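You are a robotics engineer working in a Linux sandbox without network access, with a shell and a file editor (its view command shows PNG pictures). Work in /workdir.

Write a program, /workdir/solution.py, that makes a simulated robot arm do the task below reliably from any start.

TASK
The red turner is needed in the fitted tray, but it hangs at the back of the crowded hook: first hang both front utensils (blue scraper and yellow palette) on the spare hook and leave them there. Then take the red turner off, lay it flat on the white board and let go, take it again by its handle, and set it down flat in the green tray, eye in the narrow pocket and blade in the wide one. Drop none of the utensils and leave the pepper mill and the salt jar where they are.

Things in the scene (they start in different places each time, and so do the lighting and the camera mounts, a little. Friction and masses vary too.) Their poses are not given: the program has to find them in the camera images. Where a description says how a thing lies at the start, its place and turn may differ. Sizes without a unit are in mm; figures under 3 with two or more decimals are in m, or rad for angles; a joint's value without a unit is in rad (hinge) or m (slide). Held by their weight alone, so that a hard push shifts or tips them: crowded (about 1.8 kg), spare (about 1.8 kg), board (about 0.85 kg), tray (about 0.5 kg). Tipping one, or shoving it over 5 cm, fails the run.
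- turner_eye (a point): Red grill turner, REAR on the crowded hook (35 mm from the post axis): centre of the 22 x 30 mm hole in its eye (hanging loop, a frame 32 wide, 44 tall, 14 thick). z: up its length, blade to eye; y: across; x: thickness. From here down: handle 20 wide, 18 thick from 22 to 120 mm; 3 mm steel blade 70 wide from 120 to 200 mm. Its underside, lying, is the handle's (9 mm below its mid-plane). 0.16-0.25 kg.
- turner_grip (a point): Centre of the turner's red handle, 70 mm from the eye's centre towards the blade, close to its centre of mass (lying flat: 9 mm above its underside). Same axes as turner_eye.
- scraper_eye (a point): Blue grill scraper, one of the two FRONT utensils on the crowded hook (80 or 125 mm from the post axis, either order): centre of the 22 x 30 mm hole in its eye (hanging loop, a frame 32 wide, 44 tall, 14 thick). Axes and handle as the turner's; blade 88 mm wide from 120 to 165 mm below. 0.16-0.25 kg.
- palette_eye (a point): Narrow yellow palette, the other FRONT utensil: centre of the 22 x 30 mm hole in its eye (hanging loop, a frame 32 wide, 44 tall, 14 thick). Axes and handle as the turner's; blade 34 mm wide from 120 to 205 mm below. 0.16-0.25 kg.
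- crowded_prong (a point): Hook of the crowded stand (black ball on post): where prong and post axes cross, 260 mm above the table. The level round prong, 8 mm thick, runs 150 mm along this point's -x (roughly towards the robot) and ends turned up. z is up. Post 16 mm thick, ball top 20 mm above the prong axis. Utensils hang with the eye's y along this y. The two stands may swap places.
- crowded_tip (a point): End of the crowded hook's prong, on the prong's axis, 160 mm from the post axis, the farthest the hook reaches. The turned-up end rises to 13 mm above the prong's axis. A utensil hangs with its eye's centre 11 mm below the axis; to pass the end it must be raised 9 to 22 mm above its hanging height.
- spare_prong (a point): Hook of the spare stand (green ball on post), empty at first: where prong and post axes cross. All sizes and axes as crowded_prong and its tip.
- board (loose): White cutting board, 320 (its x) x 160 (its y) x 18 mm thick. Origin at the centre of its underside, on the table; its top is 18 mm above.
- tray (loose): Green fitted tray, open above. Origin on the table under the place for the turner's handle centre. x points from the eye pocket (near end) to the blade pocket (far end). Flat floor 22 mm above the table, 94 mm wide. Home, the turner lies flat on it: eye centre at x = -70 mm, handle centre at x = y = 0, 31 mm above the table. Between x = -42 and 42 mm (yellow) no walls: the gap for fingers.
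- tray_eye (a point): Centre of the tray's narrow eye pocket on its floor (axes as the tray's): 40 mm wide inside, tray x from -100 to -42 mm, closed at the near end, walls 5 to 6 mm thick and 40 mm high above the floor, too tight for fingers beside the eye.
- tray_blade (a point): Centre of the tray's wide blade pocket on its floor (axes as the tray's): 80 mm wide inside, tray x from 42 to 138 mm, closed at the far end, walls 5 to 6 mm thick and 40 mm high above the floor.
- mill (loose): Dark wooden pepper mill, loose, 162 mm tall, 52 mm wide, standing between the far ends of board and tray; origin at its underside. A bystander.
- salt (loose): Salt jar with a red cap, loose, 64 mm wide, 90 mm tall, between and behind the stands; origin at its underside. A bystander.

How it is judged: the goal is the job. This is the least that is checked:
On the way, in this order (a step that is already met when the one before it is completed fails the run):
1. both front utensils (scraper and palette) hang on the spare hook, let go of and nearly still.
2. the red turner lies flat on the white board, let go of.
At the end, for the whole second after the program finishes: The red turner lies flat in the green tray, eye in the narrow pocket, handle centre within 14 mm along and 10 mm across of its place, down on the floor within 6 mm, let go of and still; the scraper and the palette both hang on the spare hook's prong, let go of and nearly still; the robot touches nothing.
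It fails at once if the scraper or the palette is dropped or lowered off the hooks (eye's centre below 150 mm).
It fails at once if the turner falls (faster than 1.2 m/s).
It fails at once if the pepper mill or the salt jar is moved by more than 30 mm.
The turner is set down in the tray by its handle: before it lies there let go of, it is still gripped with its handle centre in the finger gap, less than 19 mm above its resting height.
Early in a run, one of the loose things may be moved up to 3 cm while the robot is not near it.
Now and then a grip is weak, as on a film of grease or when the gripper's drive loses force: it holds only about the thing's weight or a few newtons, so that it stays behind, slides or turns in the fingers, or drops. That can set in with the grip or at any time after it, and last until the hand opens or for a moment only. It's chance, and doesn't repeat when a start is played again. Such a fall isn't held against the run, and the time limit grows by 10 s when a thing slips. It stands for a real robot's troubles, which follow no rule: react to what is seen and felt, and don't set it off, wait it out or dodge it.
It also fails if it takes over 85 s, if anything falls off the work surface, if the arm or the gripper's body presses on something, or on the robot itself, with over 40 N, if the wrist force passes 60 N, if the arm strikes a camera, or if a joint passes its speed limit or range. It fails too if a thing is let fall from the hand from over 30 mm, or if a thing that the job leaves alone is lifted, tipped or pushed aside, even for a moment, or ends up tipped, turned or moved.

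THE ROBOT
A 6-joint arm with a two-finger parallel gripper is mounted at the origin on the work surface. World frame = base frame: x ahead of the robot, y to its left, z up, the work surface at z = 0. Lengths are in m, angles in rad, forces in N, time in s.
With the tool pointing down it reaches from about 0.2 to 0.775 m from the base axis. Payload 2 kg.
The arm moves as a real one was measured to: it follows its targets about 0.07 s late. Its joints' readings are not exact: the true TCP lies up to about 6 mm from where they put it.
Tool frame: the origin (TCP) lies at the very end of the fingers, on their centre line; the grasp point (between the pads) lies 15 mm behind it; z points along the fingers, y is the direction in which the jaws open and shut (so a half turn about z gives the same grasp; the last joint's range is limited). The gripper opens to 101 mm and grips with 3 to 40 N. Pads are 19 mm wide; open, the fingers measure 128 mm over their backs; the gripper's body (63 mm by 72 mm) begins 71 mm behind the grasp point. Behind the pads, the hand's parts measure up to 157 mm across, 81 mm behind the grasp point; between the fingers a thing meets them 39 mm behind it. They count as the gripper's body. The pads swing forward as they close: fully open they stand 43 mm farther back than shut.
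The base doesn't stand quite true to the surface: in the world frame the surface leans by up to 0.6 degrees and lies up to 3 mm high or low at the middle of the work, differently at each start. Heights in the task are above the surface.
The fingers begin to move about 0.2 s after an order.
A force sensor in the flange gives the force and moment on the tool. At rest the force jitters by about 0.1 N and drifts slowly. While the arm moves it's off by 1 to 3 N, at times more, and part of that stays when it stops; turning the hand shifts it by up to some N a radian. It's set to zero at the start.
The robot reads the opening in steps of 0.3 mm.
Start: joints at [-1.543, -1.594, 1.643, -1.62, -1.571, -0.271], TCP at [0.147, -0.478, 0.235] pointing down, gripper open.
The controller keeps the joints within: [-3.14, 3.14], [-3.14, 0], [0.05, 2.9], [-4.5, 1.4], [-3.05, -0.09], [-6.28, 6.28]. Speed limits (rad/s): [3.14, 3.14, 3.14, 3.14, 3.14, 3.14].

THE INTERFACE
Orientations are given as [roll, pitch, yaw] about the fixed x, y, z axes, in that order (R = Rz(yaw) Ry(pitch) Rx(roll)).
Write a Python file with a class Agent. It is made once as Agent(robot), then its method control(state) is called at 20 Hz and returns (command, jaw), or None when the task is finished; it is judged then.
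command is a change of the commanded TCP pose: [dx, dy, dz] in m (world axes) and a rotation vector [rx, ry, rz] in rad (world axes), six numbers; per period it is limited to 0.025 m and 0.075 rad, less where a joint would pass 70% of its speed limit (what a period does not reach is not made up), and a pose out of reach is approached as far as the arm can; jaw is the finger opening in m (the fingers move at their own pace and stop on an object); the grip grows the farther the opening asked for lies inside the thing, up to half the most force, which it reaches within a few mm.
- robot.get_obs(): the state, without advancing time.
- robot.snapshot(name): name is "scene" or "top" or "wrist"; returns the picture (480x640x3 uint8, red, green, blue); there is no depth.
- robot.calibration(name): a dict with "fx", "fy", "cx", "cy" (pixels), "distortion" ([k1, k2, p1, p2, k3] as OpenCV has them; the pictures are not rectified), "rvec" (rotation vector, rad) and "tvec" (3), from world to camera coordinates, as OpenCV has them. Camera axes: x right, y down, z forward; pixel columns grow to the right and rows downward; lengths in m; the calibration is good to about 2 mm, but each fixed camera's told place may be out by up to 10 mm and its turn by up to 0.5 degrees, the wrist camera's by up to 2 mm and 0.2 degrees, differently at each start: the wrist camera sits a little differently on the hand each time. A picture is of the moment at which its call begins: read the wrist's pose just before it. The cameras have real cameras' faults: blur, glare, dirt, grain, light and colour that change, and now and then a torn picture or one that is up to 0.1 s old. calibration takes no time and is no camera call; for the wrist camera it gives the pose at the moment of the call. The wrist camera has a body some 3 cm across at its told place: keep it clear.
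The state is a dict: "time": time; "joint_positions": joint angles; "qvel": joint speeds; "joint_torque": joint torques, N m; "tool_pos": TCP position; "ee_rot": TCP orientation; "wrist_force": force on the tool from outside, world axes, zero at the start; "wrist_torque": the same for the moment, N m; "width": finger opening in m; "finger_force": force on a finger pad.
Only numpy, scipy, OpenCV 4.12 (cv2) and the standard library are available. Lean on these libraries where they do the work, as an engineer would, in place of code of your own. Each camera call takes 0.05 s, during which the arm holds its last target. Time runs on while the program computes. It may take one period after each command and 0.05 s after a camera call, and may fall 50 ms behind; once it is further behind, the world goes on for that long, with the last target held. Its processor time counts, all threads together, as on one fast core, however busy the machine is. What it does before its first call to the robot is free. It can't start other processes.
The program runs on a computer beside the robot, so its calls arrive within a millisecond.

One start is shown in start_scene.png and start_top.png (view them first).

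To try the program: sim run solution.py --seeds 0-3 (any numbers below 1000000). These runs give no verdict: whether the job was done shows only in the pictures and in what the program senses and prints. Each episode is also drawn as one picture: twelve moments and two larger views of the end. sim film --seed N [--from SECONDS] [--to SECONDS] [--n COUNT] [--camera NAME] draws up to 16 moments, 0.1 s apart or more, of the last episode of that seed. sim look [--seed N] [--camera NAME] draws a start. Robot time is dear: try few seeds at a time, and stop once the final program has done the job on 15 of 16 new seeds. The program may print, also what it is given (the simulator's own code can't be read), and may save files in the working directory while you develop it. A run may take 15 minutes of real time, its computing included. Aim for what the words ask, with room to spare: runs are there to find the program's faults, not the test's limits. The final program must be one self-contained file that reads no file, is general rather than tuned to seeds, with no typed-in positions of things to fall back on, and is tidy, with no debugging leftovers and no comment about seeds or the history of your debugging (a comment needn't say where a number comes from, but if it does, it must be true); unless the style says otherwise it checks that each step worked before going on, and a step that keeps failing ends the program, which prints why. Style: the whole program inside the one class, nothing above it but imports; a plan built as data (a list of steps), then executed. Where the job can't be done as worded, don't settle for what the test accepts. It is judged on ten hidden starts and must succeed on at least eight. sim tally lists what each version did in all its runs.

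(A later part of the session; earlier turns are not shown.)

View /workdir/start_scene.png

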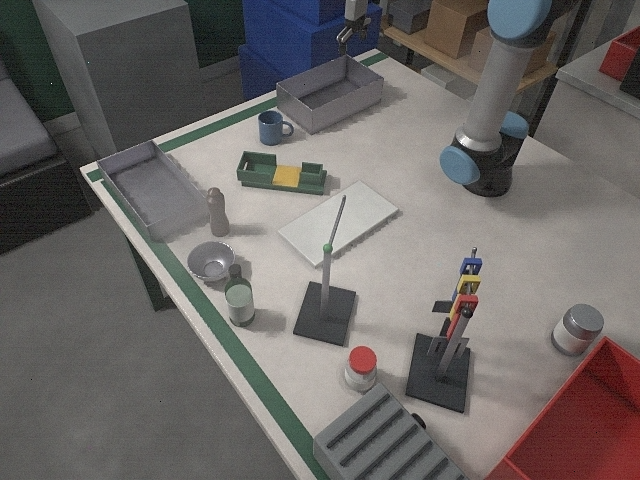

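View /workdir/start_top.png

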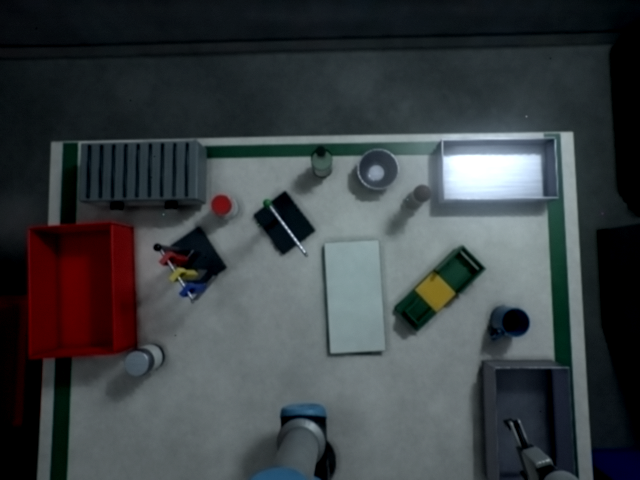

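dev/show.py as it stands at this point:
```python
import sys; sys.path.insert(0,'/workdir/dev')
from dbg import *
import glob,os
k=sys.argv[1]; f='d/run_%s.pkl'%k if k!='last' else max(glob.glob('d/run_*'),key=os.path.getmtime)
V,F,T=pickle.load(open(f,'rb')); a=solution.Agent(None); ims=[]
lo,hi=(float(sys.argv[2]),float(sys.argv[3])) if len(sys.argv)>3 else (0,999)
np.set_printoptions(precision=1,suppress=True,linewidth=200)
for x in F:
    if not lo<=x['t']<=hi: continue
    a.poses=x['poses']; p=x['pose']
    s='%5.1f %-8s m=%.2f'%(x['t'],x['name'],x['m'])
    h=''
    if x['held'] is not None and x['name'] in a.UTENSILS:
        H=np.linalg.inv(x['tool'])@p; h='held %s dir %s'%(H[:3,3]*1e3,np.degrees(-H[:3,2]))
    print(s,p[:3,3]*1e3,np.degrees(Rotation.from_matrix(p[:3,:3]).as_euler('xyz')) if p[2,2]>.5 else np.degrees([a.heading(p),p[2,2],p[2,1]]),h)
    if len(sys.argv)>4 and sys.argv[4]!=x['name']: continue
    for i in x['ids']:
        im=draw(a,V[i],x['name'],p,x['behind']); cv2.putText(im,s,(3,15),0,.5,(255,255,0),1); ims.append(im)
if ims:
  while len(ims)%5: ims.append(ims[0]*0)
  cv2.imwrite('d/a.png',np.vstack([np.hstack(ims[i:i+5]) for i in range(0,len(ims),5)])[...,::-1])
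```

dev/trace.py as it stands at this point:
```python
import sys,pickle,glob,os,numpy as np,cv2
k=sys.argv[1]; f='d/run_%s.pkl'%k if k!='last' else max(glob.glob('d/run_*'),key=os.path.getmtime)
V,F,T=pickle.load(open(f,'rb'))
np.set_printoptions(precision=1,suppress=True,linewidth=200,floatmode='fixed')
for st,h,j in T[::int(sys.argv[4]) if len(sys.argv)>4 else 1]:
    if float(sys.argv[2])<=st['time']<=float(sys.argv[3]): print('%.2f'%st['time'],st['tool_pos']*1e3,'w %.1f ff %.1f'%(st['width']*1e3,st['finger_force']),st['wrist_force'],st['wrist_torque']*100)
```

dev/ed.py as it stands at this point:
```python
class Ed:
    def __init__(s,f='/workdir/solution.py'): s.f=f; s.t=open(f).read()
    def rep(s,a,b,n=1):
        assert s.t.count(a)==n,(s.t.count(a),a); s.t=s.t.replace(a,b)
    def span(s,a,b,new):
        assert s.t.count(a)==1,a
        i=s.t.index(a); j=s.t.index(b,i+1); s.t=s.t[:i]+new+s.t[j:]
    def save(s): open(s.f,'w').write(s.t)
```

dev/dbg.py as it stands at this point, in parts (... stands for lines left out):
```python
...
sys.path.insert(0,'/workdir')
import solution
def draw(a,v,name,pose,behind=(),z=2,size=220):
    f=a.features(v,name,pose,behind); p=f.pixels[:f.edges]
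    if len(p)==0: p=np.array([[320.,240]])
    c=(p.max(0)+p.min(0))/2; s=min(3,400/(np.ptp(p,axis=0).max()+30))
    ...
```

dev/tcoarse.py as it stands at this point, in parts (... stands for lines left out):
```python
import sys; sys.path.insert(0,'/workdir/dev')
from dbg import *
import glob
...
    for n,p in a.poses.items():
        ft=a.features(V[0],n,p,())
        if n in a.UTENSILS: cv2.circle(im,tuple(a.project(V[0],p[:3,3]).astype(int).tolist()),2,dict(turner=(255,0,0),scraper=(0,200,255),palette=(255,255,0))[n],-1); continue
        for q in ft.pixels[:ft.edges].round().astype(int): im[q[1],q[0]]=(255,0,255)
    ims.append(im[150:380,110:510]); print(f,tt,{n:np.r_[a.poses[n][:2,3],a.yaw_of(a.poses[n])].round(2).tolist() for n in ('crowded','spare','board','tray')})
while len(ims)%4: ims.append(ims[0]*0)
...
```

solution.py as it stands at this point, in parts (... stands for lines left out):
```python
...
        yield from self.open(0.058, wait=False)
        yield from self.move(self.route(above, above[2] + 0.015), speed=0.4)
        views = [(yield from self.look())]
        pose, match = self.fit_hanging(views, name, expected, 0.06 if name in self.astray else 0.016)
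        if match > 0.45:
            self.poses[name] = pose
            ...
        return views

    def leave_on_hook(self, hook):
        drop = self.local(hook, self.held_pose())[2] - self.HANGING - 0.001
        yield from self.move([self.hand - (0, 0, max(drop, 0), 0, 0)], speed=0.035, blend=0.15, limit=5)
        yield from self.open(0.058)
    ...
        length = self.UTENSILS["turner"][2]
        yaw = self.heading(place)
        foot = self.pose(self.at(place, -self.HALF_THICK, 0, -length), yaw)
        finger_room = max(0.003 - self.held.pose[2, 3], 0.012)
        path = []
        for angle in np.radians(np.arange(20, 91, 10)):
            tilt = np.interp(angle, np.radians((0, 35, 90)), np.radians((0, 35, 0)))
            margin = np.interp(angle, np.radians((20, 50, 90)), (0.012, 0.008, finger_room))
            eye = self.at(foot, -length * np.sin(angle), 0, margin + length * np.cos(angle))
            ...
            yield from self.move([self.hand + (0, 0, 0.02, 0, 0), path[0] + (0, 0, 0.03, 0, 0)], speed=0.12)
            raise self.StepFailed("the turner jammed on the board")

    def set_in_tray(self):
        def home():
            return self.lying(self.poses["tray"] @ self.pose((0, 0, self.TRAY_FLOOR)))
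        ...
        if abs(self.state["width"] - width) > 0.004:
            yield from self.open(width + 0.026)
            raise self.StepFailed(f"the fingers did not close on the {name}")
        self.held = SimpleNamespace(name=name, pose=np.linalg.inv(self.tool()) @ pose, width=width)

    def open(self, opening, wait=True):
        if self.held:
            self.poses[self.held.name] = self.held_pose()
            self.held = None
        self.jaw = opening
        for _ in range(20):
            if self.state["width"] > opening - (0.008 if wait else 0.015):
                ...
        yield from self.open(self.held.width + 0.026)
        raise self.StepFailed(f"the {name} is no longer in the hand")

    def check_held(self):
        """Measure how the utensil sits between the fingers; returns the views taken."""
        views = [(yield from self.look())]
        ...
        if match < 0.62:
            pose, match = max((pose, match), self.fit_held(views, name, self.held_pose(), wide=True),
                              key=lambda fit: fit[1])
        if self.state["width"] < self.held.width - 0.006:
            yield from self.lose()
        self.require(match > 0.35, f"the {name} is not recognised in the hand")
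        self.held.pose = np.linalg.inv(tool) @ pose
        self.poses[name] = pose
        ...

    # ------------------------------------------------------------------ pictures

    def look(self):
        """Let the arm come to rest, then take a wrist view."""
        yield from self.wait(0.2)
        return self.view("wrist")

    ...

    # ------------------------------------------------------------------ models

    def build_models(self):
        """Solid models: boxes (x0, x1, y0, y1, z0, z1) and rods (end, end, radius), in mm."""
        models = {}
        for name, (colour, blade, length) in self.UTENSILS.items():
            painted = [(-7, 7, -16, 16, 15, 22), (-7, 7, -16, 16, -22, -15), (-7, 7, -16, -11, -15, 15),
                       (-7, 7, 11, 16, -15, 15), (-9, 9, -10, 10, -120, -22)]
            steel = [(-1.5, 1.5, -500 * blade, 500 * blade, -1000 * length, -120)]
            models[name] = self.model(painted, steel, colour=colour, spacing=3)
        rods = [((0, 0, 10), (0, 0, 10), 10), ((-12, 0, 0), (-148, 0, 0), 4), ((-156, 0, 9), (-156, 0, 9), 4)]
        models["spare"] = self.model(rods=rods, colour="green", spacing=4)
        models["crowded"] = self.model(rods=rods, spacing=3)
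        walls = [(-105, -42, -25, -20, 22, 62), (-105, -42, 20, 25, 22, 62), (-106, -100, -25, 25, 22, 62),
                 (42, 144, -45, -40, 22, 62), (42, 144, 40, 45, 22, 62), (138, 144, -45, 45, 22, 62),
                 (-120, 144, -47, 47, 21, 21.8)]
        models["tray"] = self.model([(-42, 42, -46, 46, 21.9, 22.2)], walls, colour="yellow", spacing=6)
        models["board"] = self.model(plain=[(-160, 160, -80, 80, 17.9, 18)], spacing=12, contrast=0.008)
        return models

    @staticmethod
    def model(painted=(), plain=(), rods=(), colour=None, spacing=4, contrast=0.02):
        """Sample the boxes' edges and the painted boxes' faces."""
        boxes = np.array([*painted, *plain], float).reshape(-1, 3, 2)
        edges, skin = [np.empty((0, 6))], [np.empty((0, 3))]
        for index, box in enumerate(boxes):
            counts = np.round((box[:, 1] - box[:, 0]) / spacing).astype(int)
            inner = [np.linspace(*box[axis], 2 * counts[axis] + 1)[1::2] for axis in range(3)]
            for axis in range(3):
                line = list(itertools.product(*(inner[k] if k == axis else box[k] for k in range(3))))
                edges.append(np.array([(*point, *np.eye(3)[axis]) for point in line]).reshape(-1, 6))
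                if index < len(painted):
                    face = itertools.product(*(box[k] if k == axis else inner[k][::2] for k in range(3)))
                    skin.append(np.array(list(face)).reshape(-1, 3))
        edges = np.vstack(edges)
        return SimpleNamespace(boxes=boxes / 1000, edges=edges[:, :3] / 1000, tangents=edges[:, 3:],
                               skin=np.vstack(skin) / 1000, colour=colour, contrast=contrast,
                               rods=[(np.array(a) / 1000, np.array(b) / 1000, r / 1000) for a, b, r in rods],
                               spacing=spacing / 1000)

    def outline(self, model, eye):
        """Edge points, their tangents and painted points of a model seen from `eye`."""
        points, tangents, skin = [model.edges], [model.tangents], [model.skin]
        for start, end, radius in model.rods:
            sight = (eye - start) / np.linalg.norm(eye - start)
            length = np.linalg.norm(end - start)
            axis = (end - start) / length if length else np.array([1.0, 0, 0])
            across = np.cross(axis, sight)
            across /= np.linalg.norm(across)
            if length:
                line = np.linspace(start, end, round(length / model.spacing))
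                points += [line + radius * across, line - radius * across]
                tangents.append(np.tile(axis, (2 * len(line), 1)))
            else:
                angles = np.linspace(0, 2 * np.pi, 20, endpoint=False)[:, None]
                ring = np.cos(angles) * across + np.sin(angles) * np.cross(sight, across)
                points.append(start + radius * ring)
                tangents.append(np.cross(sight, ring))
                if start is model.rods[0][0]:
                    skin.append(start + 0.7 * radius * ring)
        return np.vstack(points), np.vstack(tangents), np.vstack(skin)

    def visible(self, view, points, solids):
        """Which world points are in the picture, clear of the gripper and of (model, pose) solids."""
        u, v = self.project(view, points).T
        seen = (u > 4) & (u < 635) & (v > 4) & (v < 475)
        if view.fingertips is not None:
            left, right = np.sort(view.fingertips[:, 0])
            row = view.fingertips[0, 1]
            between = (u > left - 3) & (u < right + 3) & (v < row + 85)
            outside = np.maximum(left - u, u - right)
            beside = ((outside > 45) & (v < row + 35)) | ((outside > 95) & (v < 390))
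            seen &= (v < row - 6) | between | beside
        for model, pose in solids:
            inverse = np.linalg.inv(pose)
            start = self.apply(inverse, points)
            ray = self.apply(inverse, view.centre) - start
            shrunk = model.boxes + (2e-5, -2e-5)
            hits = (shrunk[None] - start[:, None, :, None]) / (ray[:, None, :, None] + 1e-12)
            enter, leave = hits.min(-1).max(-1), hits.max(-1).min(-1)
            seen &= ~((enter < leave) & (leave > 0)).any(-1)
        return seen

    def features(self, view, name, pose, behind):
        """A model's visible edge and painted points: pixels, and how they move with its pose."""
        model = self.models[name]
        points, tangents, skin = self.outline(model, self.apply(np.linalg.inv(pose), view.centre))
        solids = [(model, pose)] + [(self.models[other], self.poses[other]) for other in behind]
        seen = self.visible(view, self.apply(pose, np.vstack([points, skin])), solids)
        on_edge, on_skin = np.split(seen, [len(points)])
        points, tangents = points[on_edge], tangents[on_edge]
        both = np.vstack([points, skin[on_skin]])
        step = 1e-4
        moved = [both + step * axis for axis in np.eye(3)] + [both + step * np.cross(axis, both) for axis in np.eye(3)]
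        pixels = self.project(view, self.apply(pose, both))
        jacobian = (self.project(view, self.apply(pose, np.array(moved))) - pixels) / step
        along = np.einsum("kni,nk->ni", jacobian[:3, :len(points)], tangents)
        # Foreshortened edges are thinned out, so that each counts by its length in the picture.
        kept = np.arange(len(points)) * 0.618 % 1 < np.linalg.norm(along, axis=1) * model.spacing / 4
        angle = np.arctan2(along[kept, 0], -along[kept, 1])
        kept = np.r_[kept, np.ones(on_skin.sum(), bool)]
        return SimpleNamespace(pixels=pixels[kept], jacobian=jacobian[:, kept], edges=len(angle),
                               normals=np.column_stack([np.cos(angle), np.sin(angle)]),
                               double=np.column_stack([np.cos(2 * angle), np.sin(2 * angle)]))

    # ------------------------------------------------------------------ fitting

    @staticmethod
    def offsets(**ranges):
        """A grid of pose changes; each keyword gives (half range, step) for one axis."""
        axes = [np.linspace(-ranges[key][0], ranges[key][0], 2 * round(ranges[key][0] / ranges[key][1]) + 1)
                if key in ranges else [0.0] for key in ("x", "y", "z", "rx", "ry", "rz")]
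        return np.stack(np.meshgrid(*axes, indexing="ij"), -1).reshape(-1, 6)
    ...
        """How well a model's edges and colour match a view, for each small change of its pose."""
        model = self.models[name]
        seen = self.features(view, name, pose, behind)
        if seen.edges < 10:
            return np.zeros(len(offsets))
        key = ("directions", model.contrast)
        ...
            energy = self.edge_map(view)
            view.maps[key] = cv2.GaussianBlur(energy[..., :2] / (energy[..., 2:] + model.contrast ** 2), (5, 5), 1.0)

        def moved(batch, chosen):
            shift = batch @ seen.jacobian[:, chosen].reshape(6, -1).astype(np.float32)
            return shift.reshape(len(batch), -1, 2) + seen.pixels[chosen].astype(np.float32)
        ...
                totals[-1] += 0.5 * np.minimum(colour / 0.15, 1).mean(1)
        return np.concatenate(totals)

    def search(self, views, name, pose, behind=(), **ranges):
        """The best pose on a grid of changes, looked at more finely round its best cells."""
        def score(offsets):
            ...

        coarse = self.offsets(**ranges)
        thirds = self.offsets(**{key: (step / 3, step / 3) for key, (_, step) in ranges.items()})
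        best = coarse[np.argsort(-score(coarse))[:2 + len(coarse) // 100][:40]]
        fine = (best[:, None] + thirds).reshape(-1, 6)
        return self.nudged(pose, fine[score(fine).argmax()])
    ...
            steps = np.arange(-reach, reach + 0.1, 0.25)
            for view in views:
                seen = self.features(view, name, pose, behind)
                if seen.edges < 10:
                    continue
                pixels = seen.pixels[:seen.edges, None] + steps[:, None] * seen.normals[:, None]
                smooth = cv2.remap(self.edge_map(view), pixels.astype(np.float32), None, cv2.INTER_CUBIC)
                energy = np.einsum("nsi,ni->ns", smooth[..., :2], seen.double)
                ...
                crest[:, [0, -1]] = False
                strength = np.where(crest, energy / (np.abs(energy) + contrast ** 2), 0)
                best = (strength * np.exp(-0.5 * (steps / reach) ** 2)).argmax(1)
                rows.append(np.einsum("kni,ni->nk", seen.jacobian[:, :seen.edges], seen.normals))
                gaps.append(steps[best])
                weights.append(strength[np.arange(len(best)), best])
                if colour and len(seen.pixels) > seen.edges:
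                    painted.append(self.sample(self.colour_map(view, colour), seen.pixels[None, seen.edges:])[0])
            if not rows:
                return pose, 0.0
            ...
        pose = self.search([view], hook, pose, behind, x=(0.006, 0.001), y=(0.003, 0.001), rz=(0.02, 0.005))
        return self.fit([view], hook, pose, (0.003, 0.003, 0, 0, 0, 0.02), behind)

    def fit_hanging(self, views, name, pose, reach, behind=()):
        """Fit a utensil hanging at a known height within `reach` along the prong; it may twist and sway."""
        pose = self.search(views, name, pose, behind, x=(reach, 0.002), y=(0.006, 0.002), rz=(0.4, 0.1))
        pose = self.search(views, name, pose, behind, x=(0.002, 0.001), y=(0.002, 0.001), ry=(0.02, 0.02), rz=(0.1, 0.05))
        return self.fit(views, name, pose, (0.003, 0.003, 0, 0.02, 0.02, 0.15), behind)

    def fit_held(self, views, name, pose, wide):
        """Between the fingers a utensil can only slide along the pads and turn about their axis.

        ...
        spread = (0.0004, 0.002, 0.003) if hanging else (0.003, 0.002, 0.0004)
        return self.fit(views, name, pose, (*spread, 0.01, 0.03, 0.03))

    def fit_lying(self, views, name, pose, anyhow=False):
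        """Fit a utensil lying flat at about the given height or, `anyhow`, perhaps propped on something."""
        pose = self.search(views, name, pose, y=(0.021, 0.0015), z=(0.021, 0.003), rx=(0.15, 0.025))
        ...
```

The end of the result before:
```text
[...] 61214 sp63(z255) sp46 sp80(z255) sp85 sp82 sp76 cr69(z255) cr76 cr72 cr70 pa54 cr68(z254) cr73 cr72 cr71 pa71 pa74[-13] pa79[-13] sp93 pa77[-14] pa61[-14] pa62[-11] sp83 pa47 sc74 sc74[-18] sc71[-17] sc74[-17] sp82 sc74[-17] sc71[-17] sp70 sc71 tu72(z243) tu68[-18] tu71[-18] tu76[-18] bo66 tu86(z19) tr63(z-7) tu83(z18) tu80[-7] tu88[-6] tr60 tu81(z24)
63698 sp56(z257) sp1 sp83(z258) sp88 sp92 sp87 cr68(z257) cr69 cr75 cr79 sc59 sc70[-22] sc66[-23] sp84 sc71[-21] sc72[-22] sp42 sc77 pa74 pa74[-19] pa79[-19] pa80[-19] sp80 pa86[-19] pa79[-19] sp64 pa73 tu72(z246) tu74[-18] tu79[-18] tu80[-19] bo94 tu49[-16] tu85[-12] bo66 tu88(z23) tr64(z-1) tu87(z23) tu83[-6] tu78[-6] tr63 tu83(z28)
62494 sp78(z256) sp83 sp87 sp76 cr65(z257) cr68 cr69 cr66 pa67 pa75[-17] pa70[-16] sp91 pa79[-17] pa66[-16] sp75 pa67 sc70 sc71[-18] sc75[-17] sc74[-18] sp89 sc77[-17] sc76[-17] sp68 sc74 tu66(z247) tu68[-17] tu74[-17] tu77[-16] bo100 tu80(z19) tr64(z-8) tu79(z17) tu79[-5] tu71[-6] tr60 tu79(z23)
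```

```bash
cd /workdir; python3 dev/show.py 64150 28 39 | cut -c1-120; cp d/a.png d/b.png; python3 dev/trace.py 63698 42.5 45.5 2;  python3 dev/show.py 61214 10 24 palette | grep pal; python3 - <<'E'
import pickle,numpy as np
for k in ('61214','62494','63698'):
    V,F,T=pickle.load(open(f'/workdir/d/run_{k}.pkl','rb'))
    f=np.array([s['wrist_force'] for s,_,_ in T]); d=np.linalg.norm(f[3:]-f[:-3],axis=1)
    print(k,[(round(T[i+3][0]['time'],2),int(d[i]),int(T[i+3][0]['tool_pos'][2]*1e3)) for i in np.where(d>7)[0]])
E
```

View /workdir/d/b.png

View /workdir/d/a.png

```text
 28.8 palette  m=0.75 [562.6  71.7 262. ] [ 0.3 -0.1 32.4] held [ -0.1   1.  -15.5] dir [ 0.3  0.3 57.3]
 31.6 palette  m=0.75 [470.3 154.3 350.2] [ 0.3  0.1 29.5] held [ -0.3   0.9 -15.4] dir [ 0.3  0.3 57.3]
 31.6 spare    m=0.83 [538.8 312.6 258.9] [-0.   0.  22.9] 
 33.4 palette  m=0.76 [374.8 243.3 262.8] [ 0.3  0.  22.5] held [ -0.4   0.9 -15. ] dir [ 0.3  0.3 57.3]
 35.5 palette  m=0.70 [439.2 270.5 263.1] [ 0.2  0.1 22.3] held [ -0.3   0.9 -14.9] dir [ 0.4  0.2 57.3]
 35.5 spare    m=0.67 [539.2 312.2 258.9] [-0.   0.  22.9] 
 37.2 palette  m=0.35 [453.3 279.6 247.9] [ 0.7 -1.6 23.6] 
 37.9 palette  m=0.33 [453.3 279.6 247.9] [ 0.7 -1.6 23.6] 
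42.54 [551.8   6.2 243.8] w 31.6 ff 20.1 [ 2.1  7.0 -2.3] [17.6 -1.8  2.9]
42.64 [546.5   3.4 243.8] w 31.6 ff 20.1 [ 1.6  5.1 -1.8] [11.7  1.9  0.8]
42.74 [542.2   1.2 243.8] w 31.6 ff 20.1 [ 1.5  5.9 -2.2] [11.6 11.3  1.3]
42.84 [540.8   0.4 243.9] w 31.6 ff 20.1 [ 2.2  6.3 -2.3] [14.0  1.8  0.1]
42.94 [539.5   0.2 243.8] w 31.6 ff 20.1 [ 2.9  6.0 -2.5] [ 17.0 -18.6   2.0]
43.04 [532.8  -0.6 243.9] w 31.6 ff 20.2 [ 2.9  6.7 -2.5] [ 20.5 -31.1   0.7]
43.14 [516.5  -2.7 244.3] w 31.6 ff 20.2 [ 2.0  5.9 -2.7] [ 20.9 -23.3   1.8]
43.24 [492.7  -7.0 245.5] w 31.6 ff 20.2 [ 1.2  6.4 -2.8] [32.3  3.2  2.9]
43.34 [470.2 -16.7 247.9] w 31.6 ff 20.2 [ 0.3  7.1 -3.6] [42.6 28.0  3.8]
43.44 [455.9 -34.9 252.1] w 31.6 ff 20.1 [ 0.1  7.4 -1.8] [38.7 23.0  4.4]
43.54 [448.7 -60.2 257.5] w 31.6 ff 20.1 [ 2.0  6.1 -3.0] [24.6  7.5  3.5]
43.64 [444.1 -87.1 262.8] w 31.6 ff 20.2 [ 1.9  6.8 -2.3] [ 5.6 -0.5  4.3]
43.74 [ 440.2 -108.2  266.9] w 31.6 ff 20.2 [ 4.0  5.8 -2.2] [-5.3 -1.9  4.7]
43.84 [ 437.8 -119.8  269.0] w 31.6 ff 20.2 [ 3.6  5.8 -3.1] [-3.0 -1.7  4.1]
43.94 [ 437.0 -123.4  269.7] w 31.6 ff 20.2 [ 3.7  7.3 -2.7] [13.8 -6.9  5.1]
44.04 [ 437.0 -123.7  269.8] w 31.6 ff 20.2 [ 3.9  7.8 -2.7] [23.4 -9.4  5.3]
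44.14 [ 437.0 -123.6  269.8] w 31.6 ff 20.2 [ 4.0  7.7 -2.7] [22.2 -9.1  6.8]
44.39 [ 437.6 -123.7  269.6] w 31.6 ff 20.2 [ 2.8  8.1 -2.6] [24.5  5.7  4.4]
44.49 [ 443.8 -124.6  267.3] w 31.6 ff 20.2 [ 1.8  7.4 -1.4] [25.8 16.4  6.0]
44.59 [ 458.5 -126.7  261.7] w 31.6 ff 20.4 [ 3.4  6.3 -0.8] [22.6 15.2  5.4]
44.69 [ 476.6 -129.3  254.4] w 31.6 ff 20.4 [ 2.6  7.0 -2.8] [20.5 17.9  7.0]
44.79 [ 495.0 -131.9  247.1] w 31.6 ff 20.4 [ 2.1  7.1 -3.3] [20.5 29.5  6.4]
44.89 [ 513.5 -134.5  239.9] w 31.6 ff 20.4 [ 1.9  8.0 -2.6] [20.8 37.9 11.8]
44.99 [ 532.0 -137.1  232.7] w 31.6 ff 20.6 [ 1.5  7.2 -2.7] [19.4 46.3 11.2]
45.09 [ 550.4 -139.7  225.5] w 31.6 ff 20.7 [ 2.0  7.4 -3.0] [18.0 59.2 10.9]
45.19 [ 568.8 -142.3  218.2] w 31.6 ff 20.7 [ 1.5  7.6 -1.4] [20.3 47.0 13.4]
45.29 [ 585.0 -144.6  211.6] w 31.6 ff 20.7 [ 3.6  7.2 -2.7] [13.9 53.2 10.1]
45.39 [ 593.8 -145.8  207.9] w 31.6 ff 20.7 [ 2.9  7.0 -3.3] [13.2 64.3 10.4]
45.49 [ 595.7 -146.1  207.3] w 31.6 ff 20.7 [ 2.1  7.2 -2.2] [15.3 78.0 11.6]
 10.9 palette  m=0.55 [416.6 302.2 243.7] [ 0.2  0.9 49.8] 
 14.4 palette  m=0.71 [407.3 292.5 243.3] [-0.   0.9 50.3] 
 16.7 palette  m=0.74 [407.8 291.3 254. ] [-0.1  0.5 34.9] held [  0.2   0.3 -13.3] dir [ 0.5 -0.1 57.3]
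 19.4 palette  m=0.79 [494.  192.8 348.2] [-0.1 -0.1 25.2] held [  0.3   0.3 -13.5] dir [ 0.3 -0.1 57.3]
 21.2 palette  m=0.78 [499.   63.9 259.4] [-0.1 -0.  25.1] held [  0.4   0.2 -13.5] dir [ 0.3 -0.1 57.3]
 23.8 palette  m=0.61 [606.  113.8 259.3] [-0.1  0.1 25.2] held [  0.4   0.3 -13.5] dir [ 0.4 -0.1 57.3]
 23.8 palette  m=0.63 [607.3 114.1 257.2] [-0.1  0.4 24.9] held [ -0.8   0.1 -11.4] dir [ 0.7 -0.1 57.3]
61214 [(0.94, 7, 308), (5.92, 7, 344), (50.94, 33, 6), (50.99, 29, 6), (51.09, 32, 7), (51.14, 27, 6)]
62494 [(0.93, 8, 308), (0.97, 7, 322), (43.73, 7, 165), (43.78, 7, 161), (45.78, 25, 9), (45.83, 23, 9), (45.93, 24, 9), (45.98, 20, 9), (49.28, 7, 209)]
63698 [(21.69, 18, 227), (21.74, 14, 228), (21.84, 12, 228), (21.89, 9, 228), (45.74, 16, 197), (45.79, 23, 196), (45.89, 18, 197), (45.94, 25, 198), (49.54, 9, 193), (49.59, 11, 191), (51.69, 18, 15), (51.74, 18, 15), (51.84, 19, 15), (51.89, 18, 15), (64.27, 8, 23)]
```

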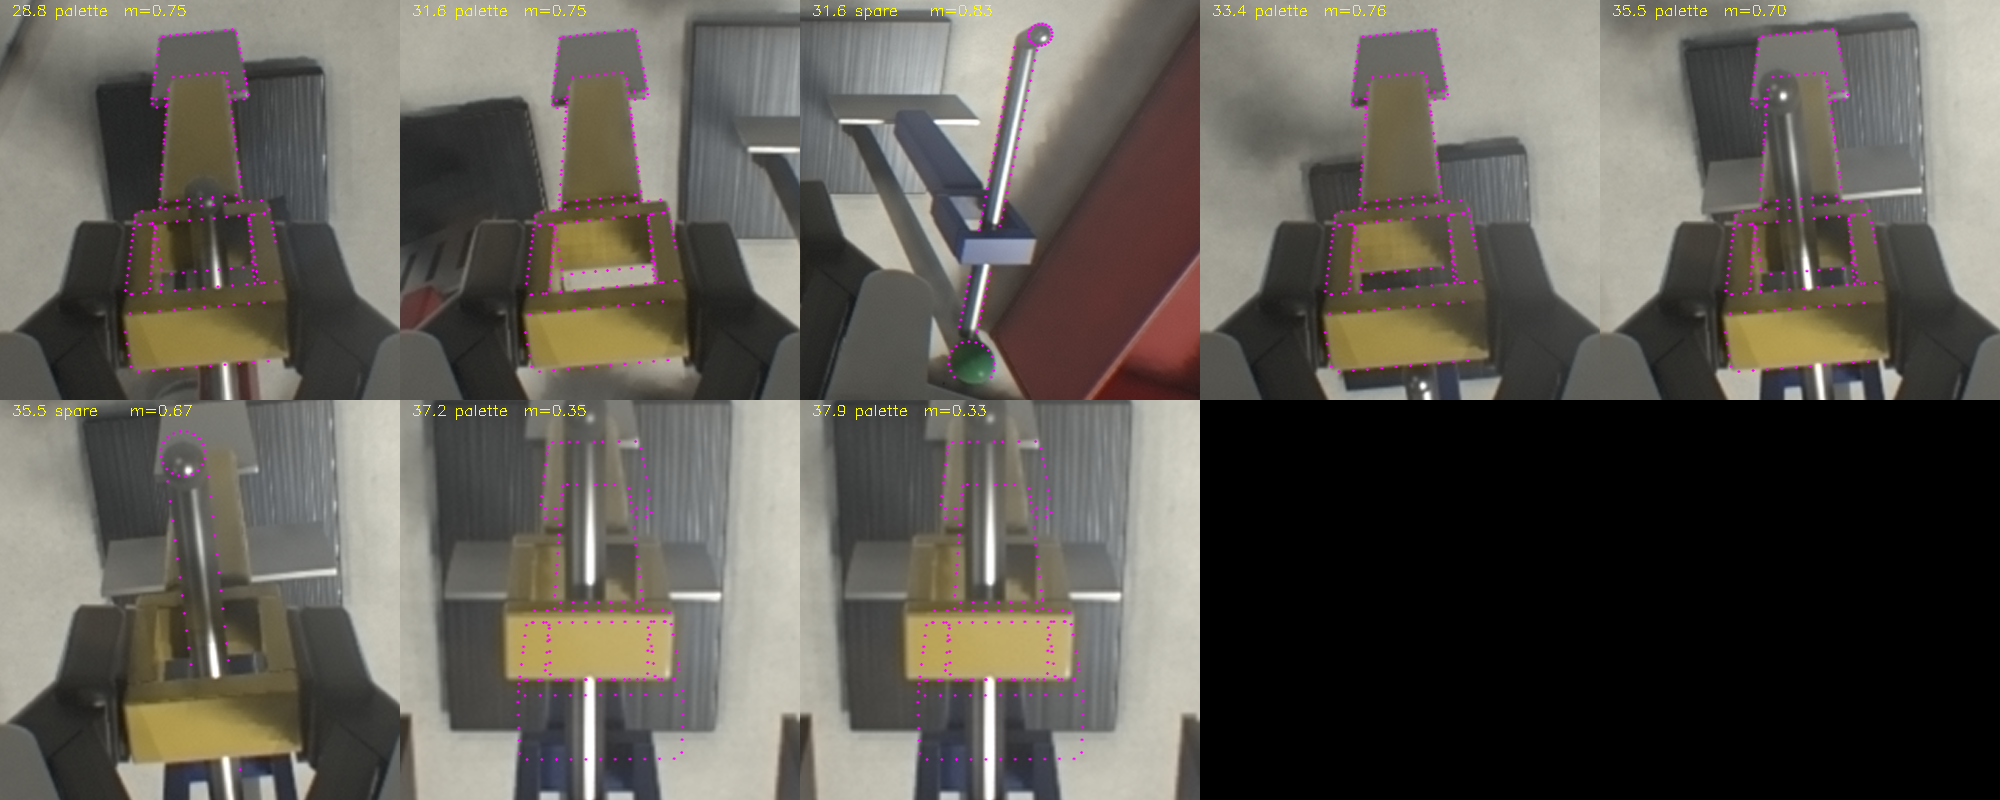

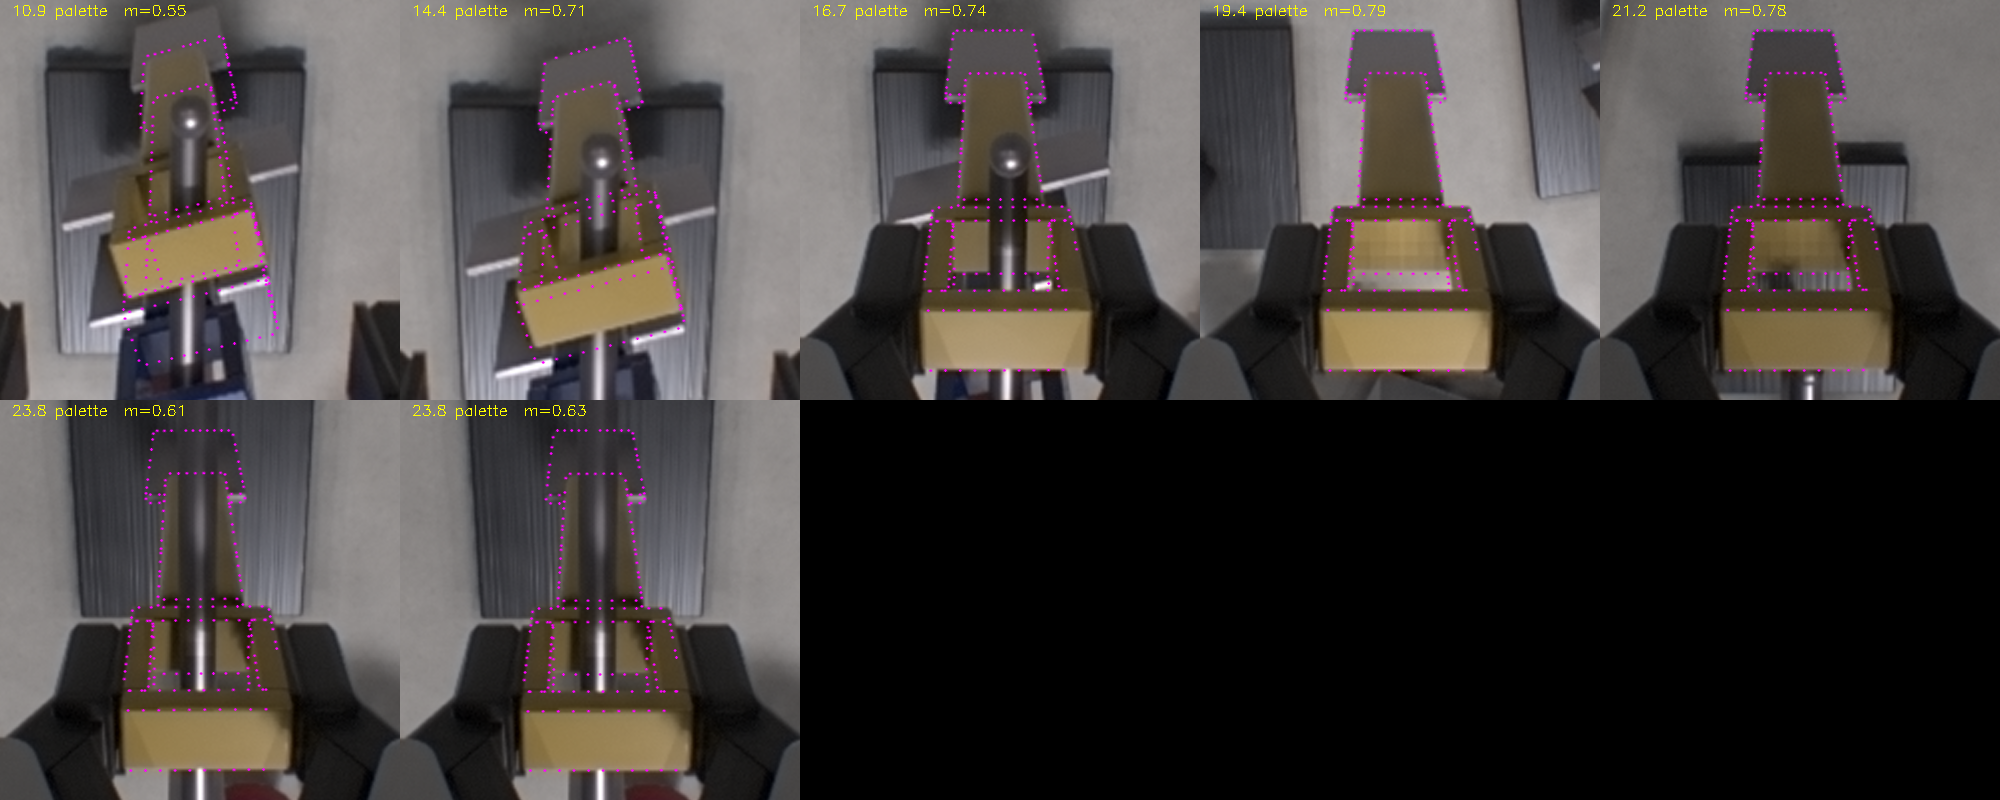

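```bash
cd /workdir; python3 - <<'E'
import sys; sys.path.insert(0,'dev')
from ed import Ed
e=Ed()
e.span('    def build_models','    # ------------------------------------------------------------------ fitting','''    def build_models(self):
        """Solid models: boxes (x0, x1, y0, y1, z0, z1) and rods (end, end, radius), in mm."""
        models = {}
        for name, (colour, blade, length) in self.UTENSILS.items():
            painted = [(-7, 7, -16, 16, 15, 22), (-7, 7, -16, 16, -22, -15), (-7, 7, -16, -11, -15, 15),
                       (-7, 7, 11, 16, -15, 15), (-9, 9, -10, 10, -120, -22)]
            steel = [(-1.5, 1.5, -500 * blade, 500 * blade, -1000 * length, -120)]
            models[name] = self.model(painted, steel, colour=colour, spacing=3)
        ball, prong, end = ((0, 0, 10), (0, 0, 10), 10), ((-12, 0, 0), (-148, 0, 0), 4), ((-156, 0, 9), (-156, 0, 9), 4)
        for hook, colour in zip(self.HOOKS, (None, "green")):
            models[hook] = self.model(rods=[ball, prong, end], colour=colour, spacing=3)
            models[hook].bulk = np.array([[(-160, 0), (-4.5, 4.5), (-2, 4)]]) / 1000
        walls = [(-105, -42, -25, -20, 22, 62), (-105, -42, 20, 25, 22, 62), (-106, -100, -25, 25, 22, 62),
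                 (42, 144, -45, -40, 22, 62), (42, 144, 40, 45, 22, 62), (138, 144, -45, 45, 22, 62)]
        floor = (-120, 144, -47, 47, 21, 21.8)
        models["tray"] = self.model([(-42, 42, -46, 46, 21.9, 22.2)], [*walls, floor], colour="yellow", spacing=6)
        models["board"] = self.model(plain=[(-160, 160, -80, 80, 17.9, 18)], spacing=12, contrast=0.008)
        return models

    @staticmethod
    def model(painted=(), plain=(), rods=(), colour=None, spacing=4, contrast=0.02):
        """Sample the boxes' edges, the painted boxes' faces (skin) and a shell just outside them (halo)."""
        boxes = np.array([*painted, *plain], float).reshape(-1, 3, 2)
        edges, skin, halo = [], [], []
        for index, box in enumerate(boxes):
            counts = np.round((box[:, 1] - box[:, 0]) / spacing).astype(int)
            inner = [np.linspace(*box[axis], 2 * counts[axis] + 1)[1::2] for axis in range(3)]
            for axis in range(3):
                line = itertools.product(*(inner[k] if k == axis else box[k] for k in range(3)))
                edges += [(*point, *np.eye(3)[axis]) for point in line]
                if index < len(painted):
                    skin += itertools.product(*(box[k] if k == axis else inner[k][::2] for k in range(3)))
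                    halo += itertools.product(*(inner[k][::2] if k == axis else box[k] + (-spacing, spacing)
                                                for k in range(3)))
        edges = np.reshape(edges, (-1, 6))
        return SimpleNamespace(boxes=boxes / 1000, bulk=boxes / 1000, painted=boxes[:len(painted)] / 1000,
                               edges=edges[:, :3] / 1000, tangents=edges[:, 3:],
                               skin=np.reshape(skin, (-1, 3)) / 1000, halo=np.reshape(halo, (-1, 3)) / 1000,
                               rods=[(np.array(a) / 1000, np.array(b) / 1000, r / 1000) for a, b, r in rods],
                               colour=colour, contrast=contrast, spacing=spacing / 1000)

    def outline(self, model, camera):
        """A model's edge points, their tangents, its skin and its halo as seen from a camera."""
        points, tangents, skin = [model.edges], [model.tangents], [model.skin]
        halo = [model.halo[~self.crosses(model.painted + (-0.001, 0.001), model.halo, camera, -np.inf)]]
        for index, (start, end, radius) in enumerate(model.rods):
            sight = (camera - start) / np.linalg.norm(camera - start)
            across = np.cross((1, 0, 0), sight)
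            across /= np.linalg.norm(across)
            count = round(np.linalg.norm(end - start) / model.spacing)
            if count:
                line = np.linspace(start, end, count)
                points += [line + radius * across, line - radius * across]
                tangents.append(np.tile((1.0, 0, 0), (2 * count, 1)))
            else:
                angles = np.linspace(0, 2 * np.pi, 20, endpoint=False)[:, None]
                ring = np.cos(angles) * across + np.sin(angles) * np.cross(sight, across)
                points.append(start + radius * ring)
                tangents.append(np.cross(sight, ring))
                if index == 0:
                    skin.append(start + 0.7 * radius * ring)
                    halo.append(start + 1.4 * radius * ring)
        return map(np.vstack, (points, tangents, skin, halo))

    @staticmethod
    def crosses(boxes, points, camera, beyond=0.0):
        """Which points' lines of sight cross a box nearer than them (or anywhere, if `beyond` is -inf)."""
        hits = (boxes + (2e-5, -2e-5) - points[:, None, :, None]) / ((camera - points)[:, None, :, None] + 1e-12)
        enter, leave = hits.min(-1).max(-1), hits.max(-1).min(-1)
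        return ((enter < leave) & (leave > beyond)).any(-1)

    def visible(self, view, points, solids):
        """Which world points are in the picture, clear of the gripper and of (boxes, pose) solids."""
        u, v = self.project(view, points).T
        seen = (u > 4) & (u < 635) & (v > 4) & (v < 475)
        if view.fingertips is not None:
            left, right = np.sort(view.fingertips[:, 0])
            below = v - view.fingertips[0, 1]
            outside = np.maximum(left - u, u - right)
            seen &= ((below < -6) | ((outside < 3) & (below < 85))
                     | ((outside > 45) & (below < 35)) | ((outside > 95) & (v < 390)))
        for boxes, pose in solids:
            inverse = np.linalg.inv(pose)
            seen &= ~self.crosses(boxes, self.apply(inverse, points), self.apply(inverse, view.centre))
        return seen

    def features(self, view, name, pose, behind):
        """A model's visible edge, skin and halo points: their pixels, and how these move with its pose."""
        model = self.models[name]
        edges, tangents, skin, halo = self.outline(model, self.apply(np.linalg.inv(pose), view.centre))
        points = np.vstack([edges, skin, halo])
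        kind = np.repeat([0, 1, 2], [len(edges), len(skin), len(halo)])
        solids = [(model.boxes, pose)] + [(self.models[other].bulk, self.poses[other]) for other in behind]
        seen = self.visible(view, self.apply(pose, points), solids)
        points, tangents, kind = points[seen], tangents[seen[kind == 0]], kind[seen]
        step = 1e-4
        moved = [points + step * axis for axis in np.eye(3)] + [points + step * np.cross(axis, points) for axis in np.eye(3)]
        pixels = self.project(view, self.apply(pose, points))
        jacobian = (self.project(view, self.apply(pose, np.array(moved))) - pixels) / step
        along = np.einsum("kni,nk->ni", jacobian[:3, kind == 0], tangents)
        # Foreshortened edges are thinned out, so that each counts by its length in the picture.
        edges = np.flatnonzero(np.arange(len(along)) * 0.618 % 1 < np.linalg.norm(along, axis=1) * model.spacing / 4)
        angle = np.arctan2(along[edges, 0], -along[edges, 1])
        return SimpleNamespace(pixels=pixels, jacobian=jacobian, edges=edges,
                               skin=np.flatnonzero(kind == 1), halo=np.flatnonzero(kind == 2),
                               normals=np.column_stack([np.cos(angle), np.sin(angle)]),
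                               double=np.column_stack([np.cos(2 * angle), np.sin(2 * angle)]))

''')
e.rep('if seen.edges < 10:','if len(seen.edges) < 10:',2)
e.span('        def moved(batch, chosen):','    def search(','''        def sampled(image, batch, points):
            shift = batch @ seen.jacobian[:, points].reshape(6, -1).astype(np.float32)
            return self.sample(image, shift.reshape(len(batch), -1, 2) + seen.pixels[points].astype(np.float32))

        stride = 1 + len(seen.edges) // 150
        double = seen.double[::stride].astype(np.float32)
        totals = []
        for batch in np.array_split(offsets.astype(np.float32), 1 + len(offsets) // 2000):
            directions = sampled(view.maps[key], batch, seen.edges[::stride])
            totals.append(directions.reshape(len(batch), -1) @ double.ravel() / len(double))
            for points, weight in ((seen.skin, 0.6), (seen.halo, -0.6)):
                if model.colour and len(points):
                    colour = sampled(self.colour_map(view, model.colour), batch, points[::1 + len(points) // 60])
                    totals[-1] += weight * np.minimum(colour / 0.2, 1).mean(1)
        return np.concatenate(totals)

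''')
e.rep('seen.pixels[:seen.edges, None]','seen.pixels[seen.edges, None]')
e.rep('seen.jacobian[:, :seen.edges]','seen.jacobian[:, seen.edges]')
e.rep('if colour and len(seen.pixels) > seen.edges:','if colour and len(seen.skin):')
e.rep('seen.pixels[None, seen.edges:]','seen.pixels[None, seen.skin]')
e.rep('[:2 + len(coarse) // 100][:40]','[:2 + len(coarse) // 50][:40]')
e.rep('0.06 if name in self.astray else 0.016)','0.06 if name in self.astray else 0.016, [hook])')
e.rep('def fit_hanging(self, views, name, pose, reach, behind=()):','def fit_hanging(self, views, name, pose, reach, behind):')
e.span('    def fit_held','    def fit_lying','''    def fit_held(self, views, name, pose, free):
        """Fit a utensil between the fingers, where it can only slide along the pads and turn.

        One view tells little of depth, so it is best to leave only one of its axes, "x" or "z", `free`.
        """
        behind = [hook for hook in [self.hook_through(pose)] if hook]
        if free == "xz":
            pose = self.search(views, name, pose, behind, x=(0.012, 0.002), z=(0.02, 0.002), ry=(0.5, 0.025))
        pose = self.search(views, name, pose, behind, y=(0.003, 0.0015), ry=(0.03, 0.015), rz=(0.06, 0.06),
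                           **{free[-1]: (0.006, 0.0015)})
        x, z = (0.003 if axis in free else 0.0001 for axis in "xz")
        return self.fit(views, name, pose, (x, 0.002, z, 0.01, 0.03, 0.05), behind)

''')
e.span('    def check_held','        if self.state["width"] < self.held.width - 0.006:\n            yield from self.lose()\n        self.req','''    def check_held(self, resting=False):
        """Measure how the utensil sits between the fingers; returns the views taken.

        While it is still `resting` on its support its height is known; later it can only sink.
        """
        views = [(yield from self.look(0.05 if resting else 0.2))]
        name, tool = self.held.name, self.tool()
        hanging = self.held_pose()[2, 2] > 0.7
        pose, match = self.fit_held(views, name, self.held_pose(), "z" if hanging != resting else "x")
        if match < 0.62 and not resting:
            other, better = self.fit_held(views, name, self.held_pose(), "xz")
            if better > match + 0.08:
                pose, match = other, better
''')
e.rep('''    def look(self):
        """Let the arm come to rest, then take a wrist view."""
        yield from self.wait(0.2)''','''    def look(self, pause=0.2):
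        """Let the arm come to rest, then take a wrist view."""
        yield from self.wait(pause)''')
e.rep('''pose=np.linalg.inv(self.tool()) @ pose, width=width)
''','''pose=np.linalg.inv(self.tool()) @ pose, width=width)
        try:
            yield from self.check_held(resting=True)
        except self.StepFailed:
            yield from self.open(width + 0.026)
            raise
''')
e.rep('- self.HANGING - 0.001','- self.HANGING - 0.002')
e.span('''        path = []
        for angle in np.radians(np.arange(20''','    def set_in_tray','''
        def swung(degrees):
            angle = np.radians(degrees)
            tilt = np.interp(degrees, (0, 45, 90), (0, np.radians(45) - self.held_lean(), 0))
            margin = np.interp(degrees, (30, 50, 90), (0.014, 0.008, finger_room))
            eye = self.at(foot, -length * np.sin(angle), 0, margin + length * np.cos(angle))
            return self.hand_at(eye, yaw, tilt)

        yield from self.move([swung(35) + (0, 0, 0.035, 0, 0)], speed=0.2)
        yield from self.check_held()
        path = [swung(degrees) for degrees in range(40, 91, 5)]
        clear = yield from self.move(path, speed=0.13, limit=14)
        if clear:
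            yield from self.move([self.hand - (0, 0, 0.014, 0, 0)], speed=0.009, blend=0.05, limit=3.5)
        elif self.hand[2] > path[-1][2] + 0.012:
            yield from self.move([self.hand + (0, 0, 0.03, 0, 0), path[0] + (0, 0, 0.08, 0, 0)], speed=0.12)
            raise self.StepFailed("the turner jammed on the board")

''')
e.rep('finger_room = max(0.003 - self.held.pose[2, 3], 0.012)','finger_room = max(-self.held.pose[2, 3], 0.011)')
e.save()
for f in ('dev/dbg.py','dev/tcoarse.py'):
    t=open(f).read().replace('f.pixels[:f.edges]','f.pixels[f.edges]').replace('ft.pixels[:ft.edges]','ft.pixels[ft.edges]'); open(f,'w').write(t)
E
cat > dev/thang.py <<'E'
import sys; sys.path.insert(0,'/workdir/dev')
from dbg import *
np.set_printoptions(precision=1,suppress=True,linewidth=200)
a=solution.Agent(None); ims=[]
for k in sys.argv[1:]:
    V,F,T=pickle.load(open(f'd/run_{k}.pkl','rb')); o=[]
    for x in F:
        a.poses=x['poses']; v=V[x['ids'][0]]
        if x['name'] in a.UTENSILS and x['held'] is None and x['pose'][2,2]>.9 and len(x['ids'])==1 and abs(v.tool[2,3]-.299)<.012:
            hook=a.hook_through(x['pose']); H=a.poses[hook]; ex=H@a.pose((a.local(hook,v.tool)[0],0,a.HANGING))
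            r=[a.fit_hanging([v],x['name'],ex,reach,[hook]) for reach in (.016,.06)]
            o.append('%.0f %s '%(x['t'],x['name'][:2])+'/'.join('%.1f m%d'%((np.linalg.inv(ex)@p)[0,3]*1e3,m*100) for p,m in r))
            if r[0][1]<.68: ims.append(draw(a,v,x['name'],r[0][0],[hook]))
        if x['name']=='spare' and x['held'] is not None and len(x['behind'])==1 and x['spread'][0]==.001:
            ms=[a.fit([v],'spare',x['init']@a.pose((0,dy,0)),x['spread'],x['behind'])[1] for dy in (0,.004,.008,-.014)]
            o.append('PRONG '+str((np.array(ms)*100).astype(int)))
            if ms[0]<.55: ims.append(draw(a,v,'spare',x['pose'],x['behind']))
    print(k,' | '.join(o))
ims=ims[:15]
while len(ims)%5: ims.append(ims[0]*0)
cv2.imwrite('d/a.png',np.vstack([np.hstack(ims[i:i+5]) for i in range(0,len(ims),5)])[...,::-1])
E
python3 dev/thang.py 64150 61214 63698 62494 63967 63200
```

View /workdir/d/a.png

```text
64150 9 sc 0.8 m77/0.8 m77 | 12 sc -10.5 m67/-10.5 m67 | PRONG [48 43 45 35] | 24 sc -0.6 m62/-0.6 m62 | 25 pa 1.7 m58/1.7 m58 | PRONG [57 38 43 22] | 37 pa -1.2 m73/-1.2 m73 | 38 pa -1.2 m75/-1.2 m75 | 43 pa -1.2 m77/-1.2 m77 | 47 pa -1.2 m76/-1.2 m76 | 52 pa -1.2 m77/-1.2 m77
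61214 11 pa 0.4 m78/0.4 m78 | 14 pa 0.4 m79/0.4 m79 | PRONG [82 48 44 18] | 25 pa -3.4 m72/-3.4 m72 | 27 sc 0.3 m81/0.3 m81 | PRONG [64 52 53 34] | 38 sc -0.4 m75/-0.4 m75 | 40 tu -2.3 m79/-2.3 m79
63698 11 sc -0.1 m63/-0.1 m63 | PRONG [41 37 41  8] | 23 sc 1.3 m86/1.3 m86 | 24 pa -0.9 m71/-0.9 m71 | PRONG [68 44 39 28] | 36 pa -0.1 m81/-0.1 m81 | 38 tu -2.3 m64/-2.3 m64
62494 8 pa -0.8 m73/-0.8 m73 | PRONG [79 48 43 16] | 20 pa -1.3 m75/-1.3 m75 | 21 sc 1.4 m73/1.4 m73 | PRONG [58 44 27 31] | 33 sc -0.9 m79/-0.9 m79 | 34 tu 2.0 m71/2.0 m71
63967 14 pa -15.0 m79/-15.0 m79 | 17 pa -15.0 m78/-15.0 m78 | PRONG [57 50 42 24] | 28 pa -2.1 m78/-2.1 m78 | 30 sc 0.0 m79/0.0 m79 | PRONG [50 46 22 38] | 41 sc -1.6 m77/-1.6 m77 | 43 tu -2.3 m72/-2.3 m72
63200 14 sc -2.8 m73/-2.8 m73 | 17 sc -3.4 m78/-3.4 m78 | PRONG [81 28 48  9] | 29 sc -2.3 m80/-2.3 m80 | 30 pa -0.0 m81/-0.0 m81 | PRONG [69 30 41 27] | 42 pa -1.3 m79/-1.3 m79 | 44 tu -16.3 m74/-16.3 m74 | 47 tu -1.5 m67/-1.5 m67 | 51 tu -0.6 m78/-0.6 m78
```

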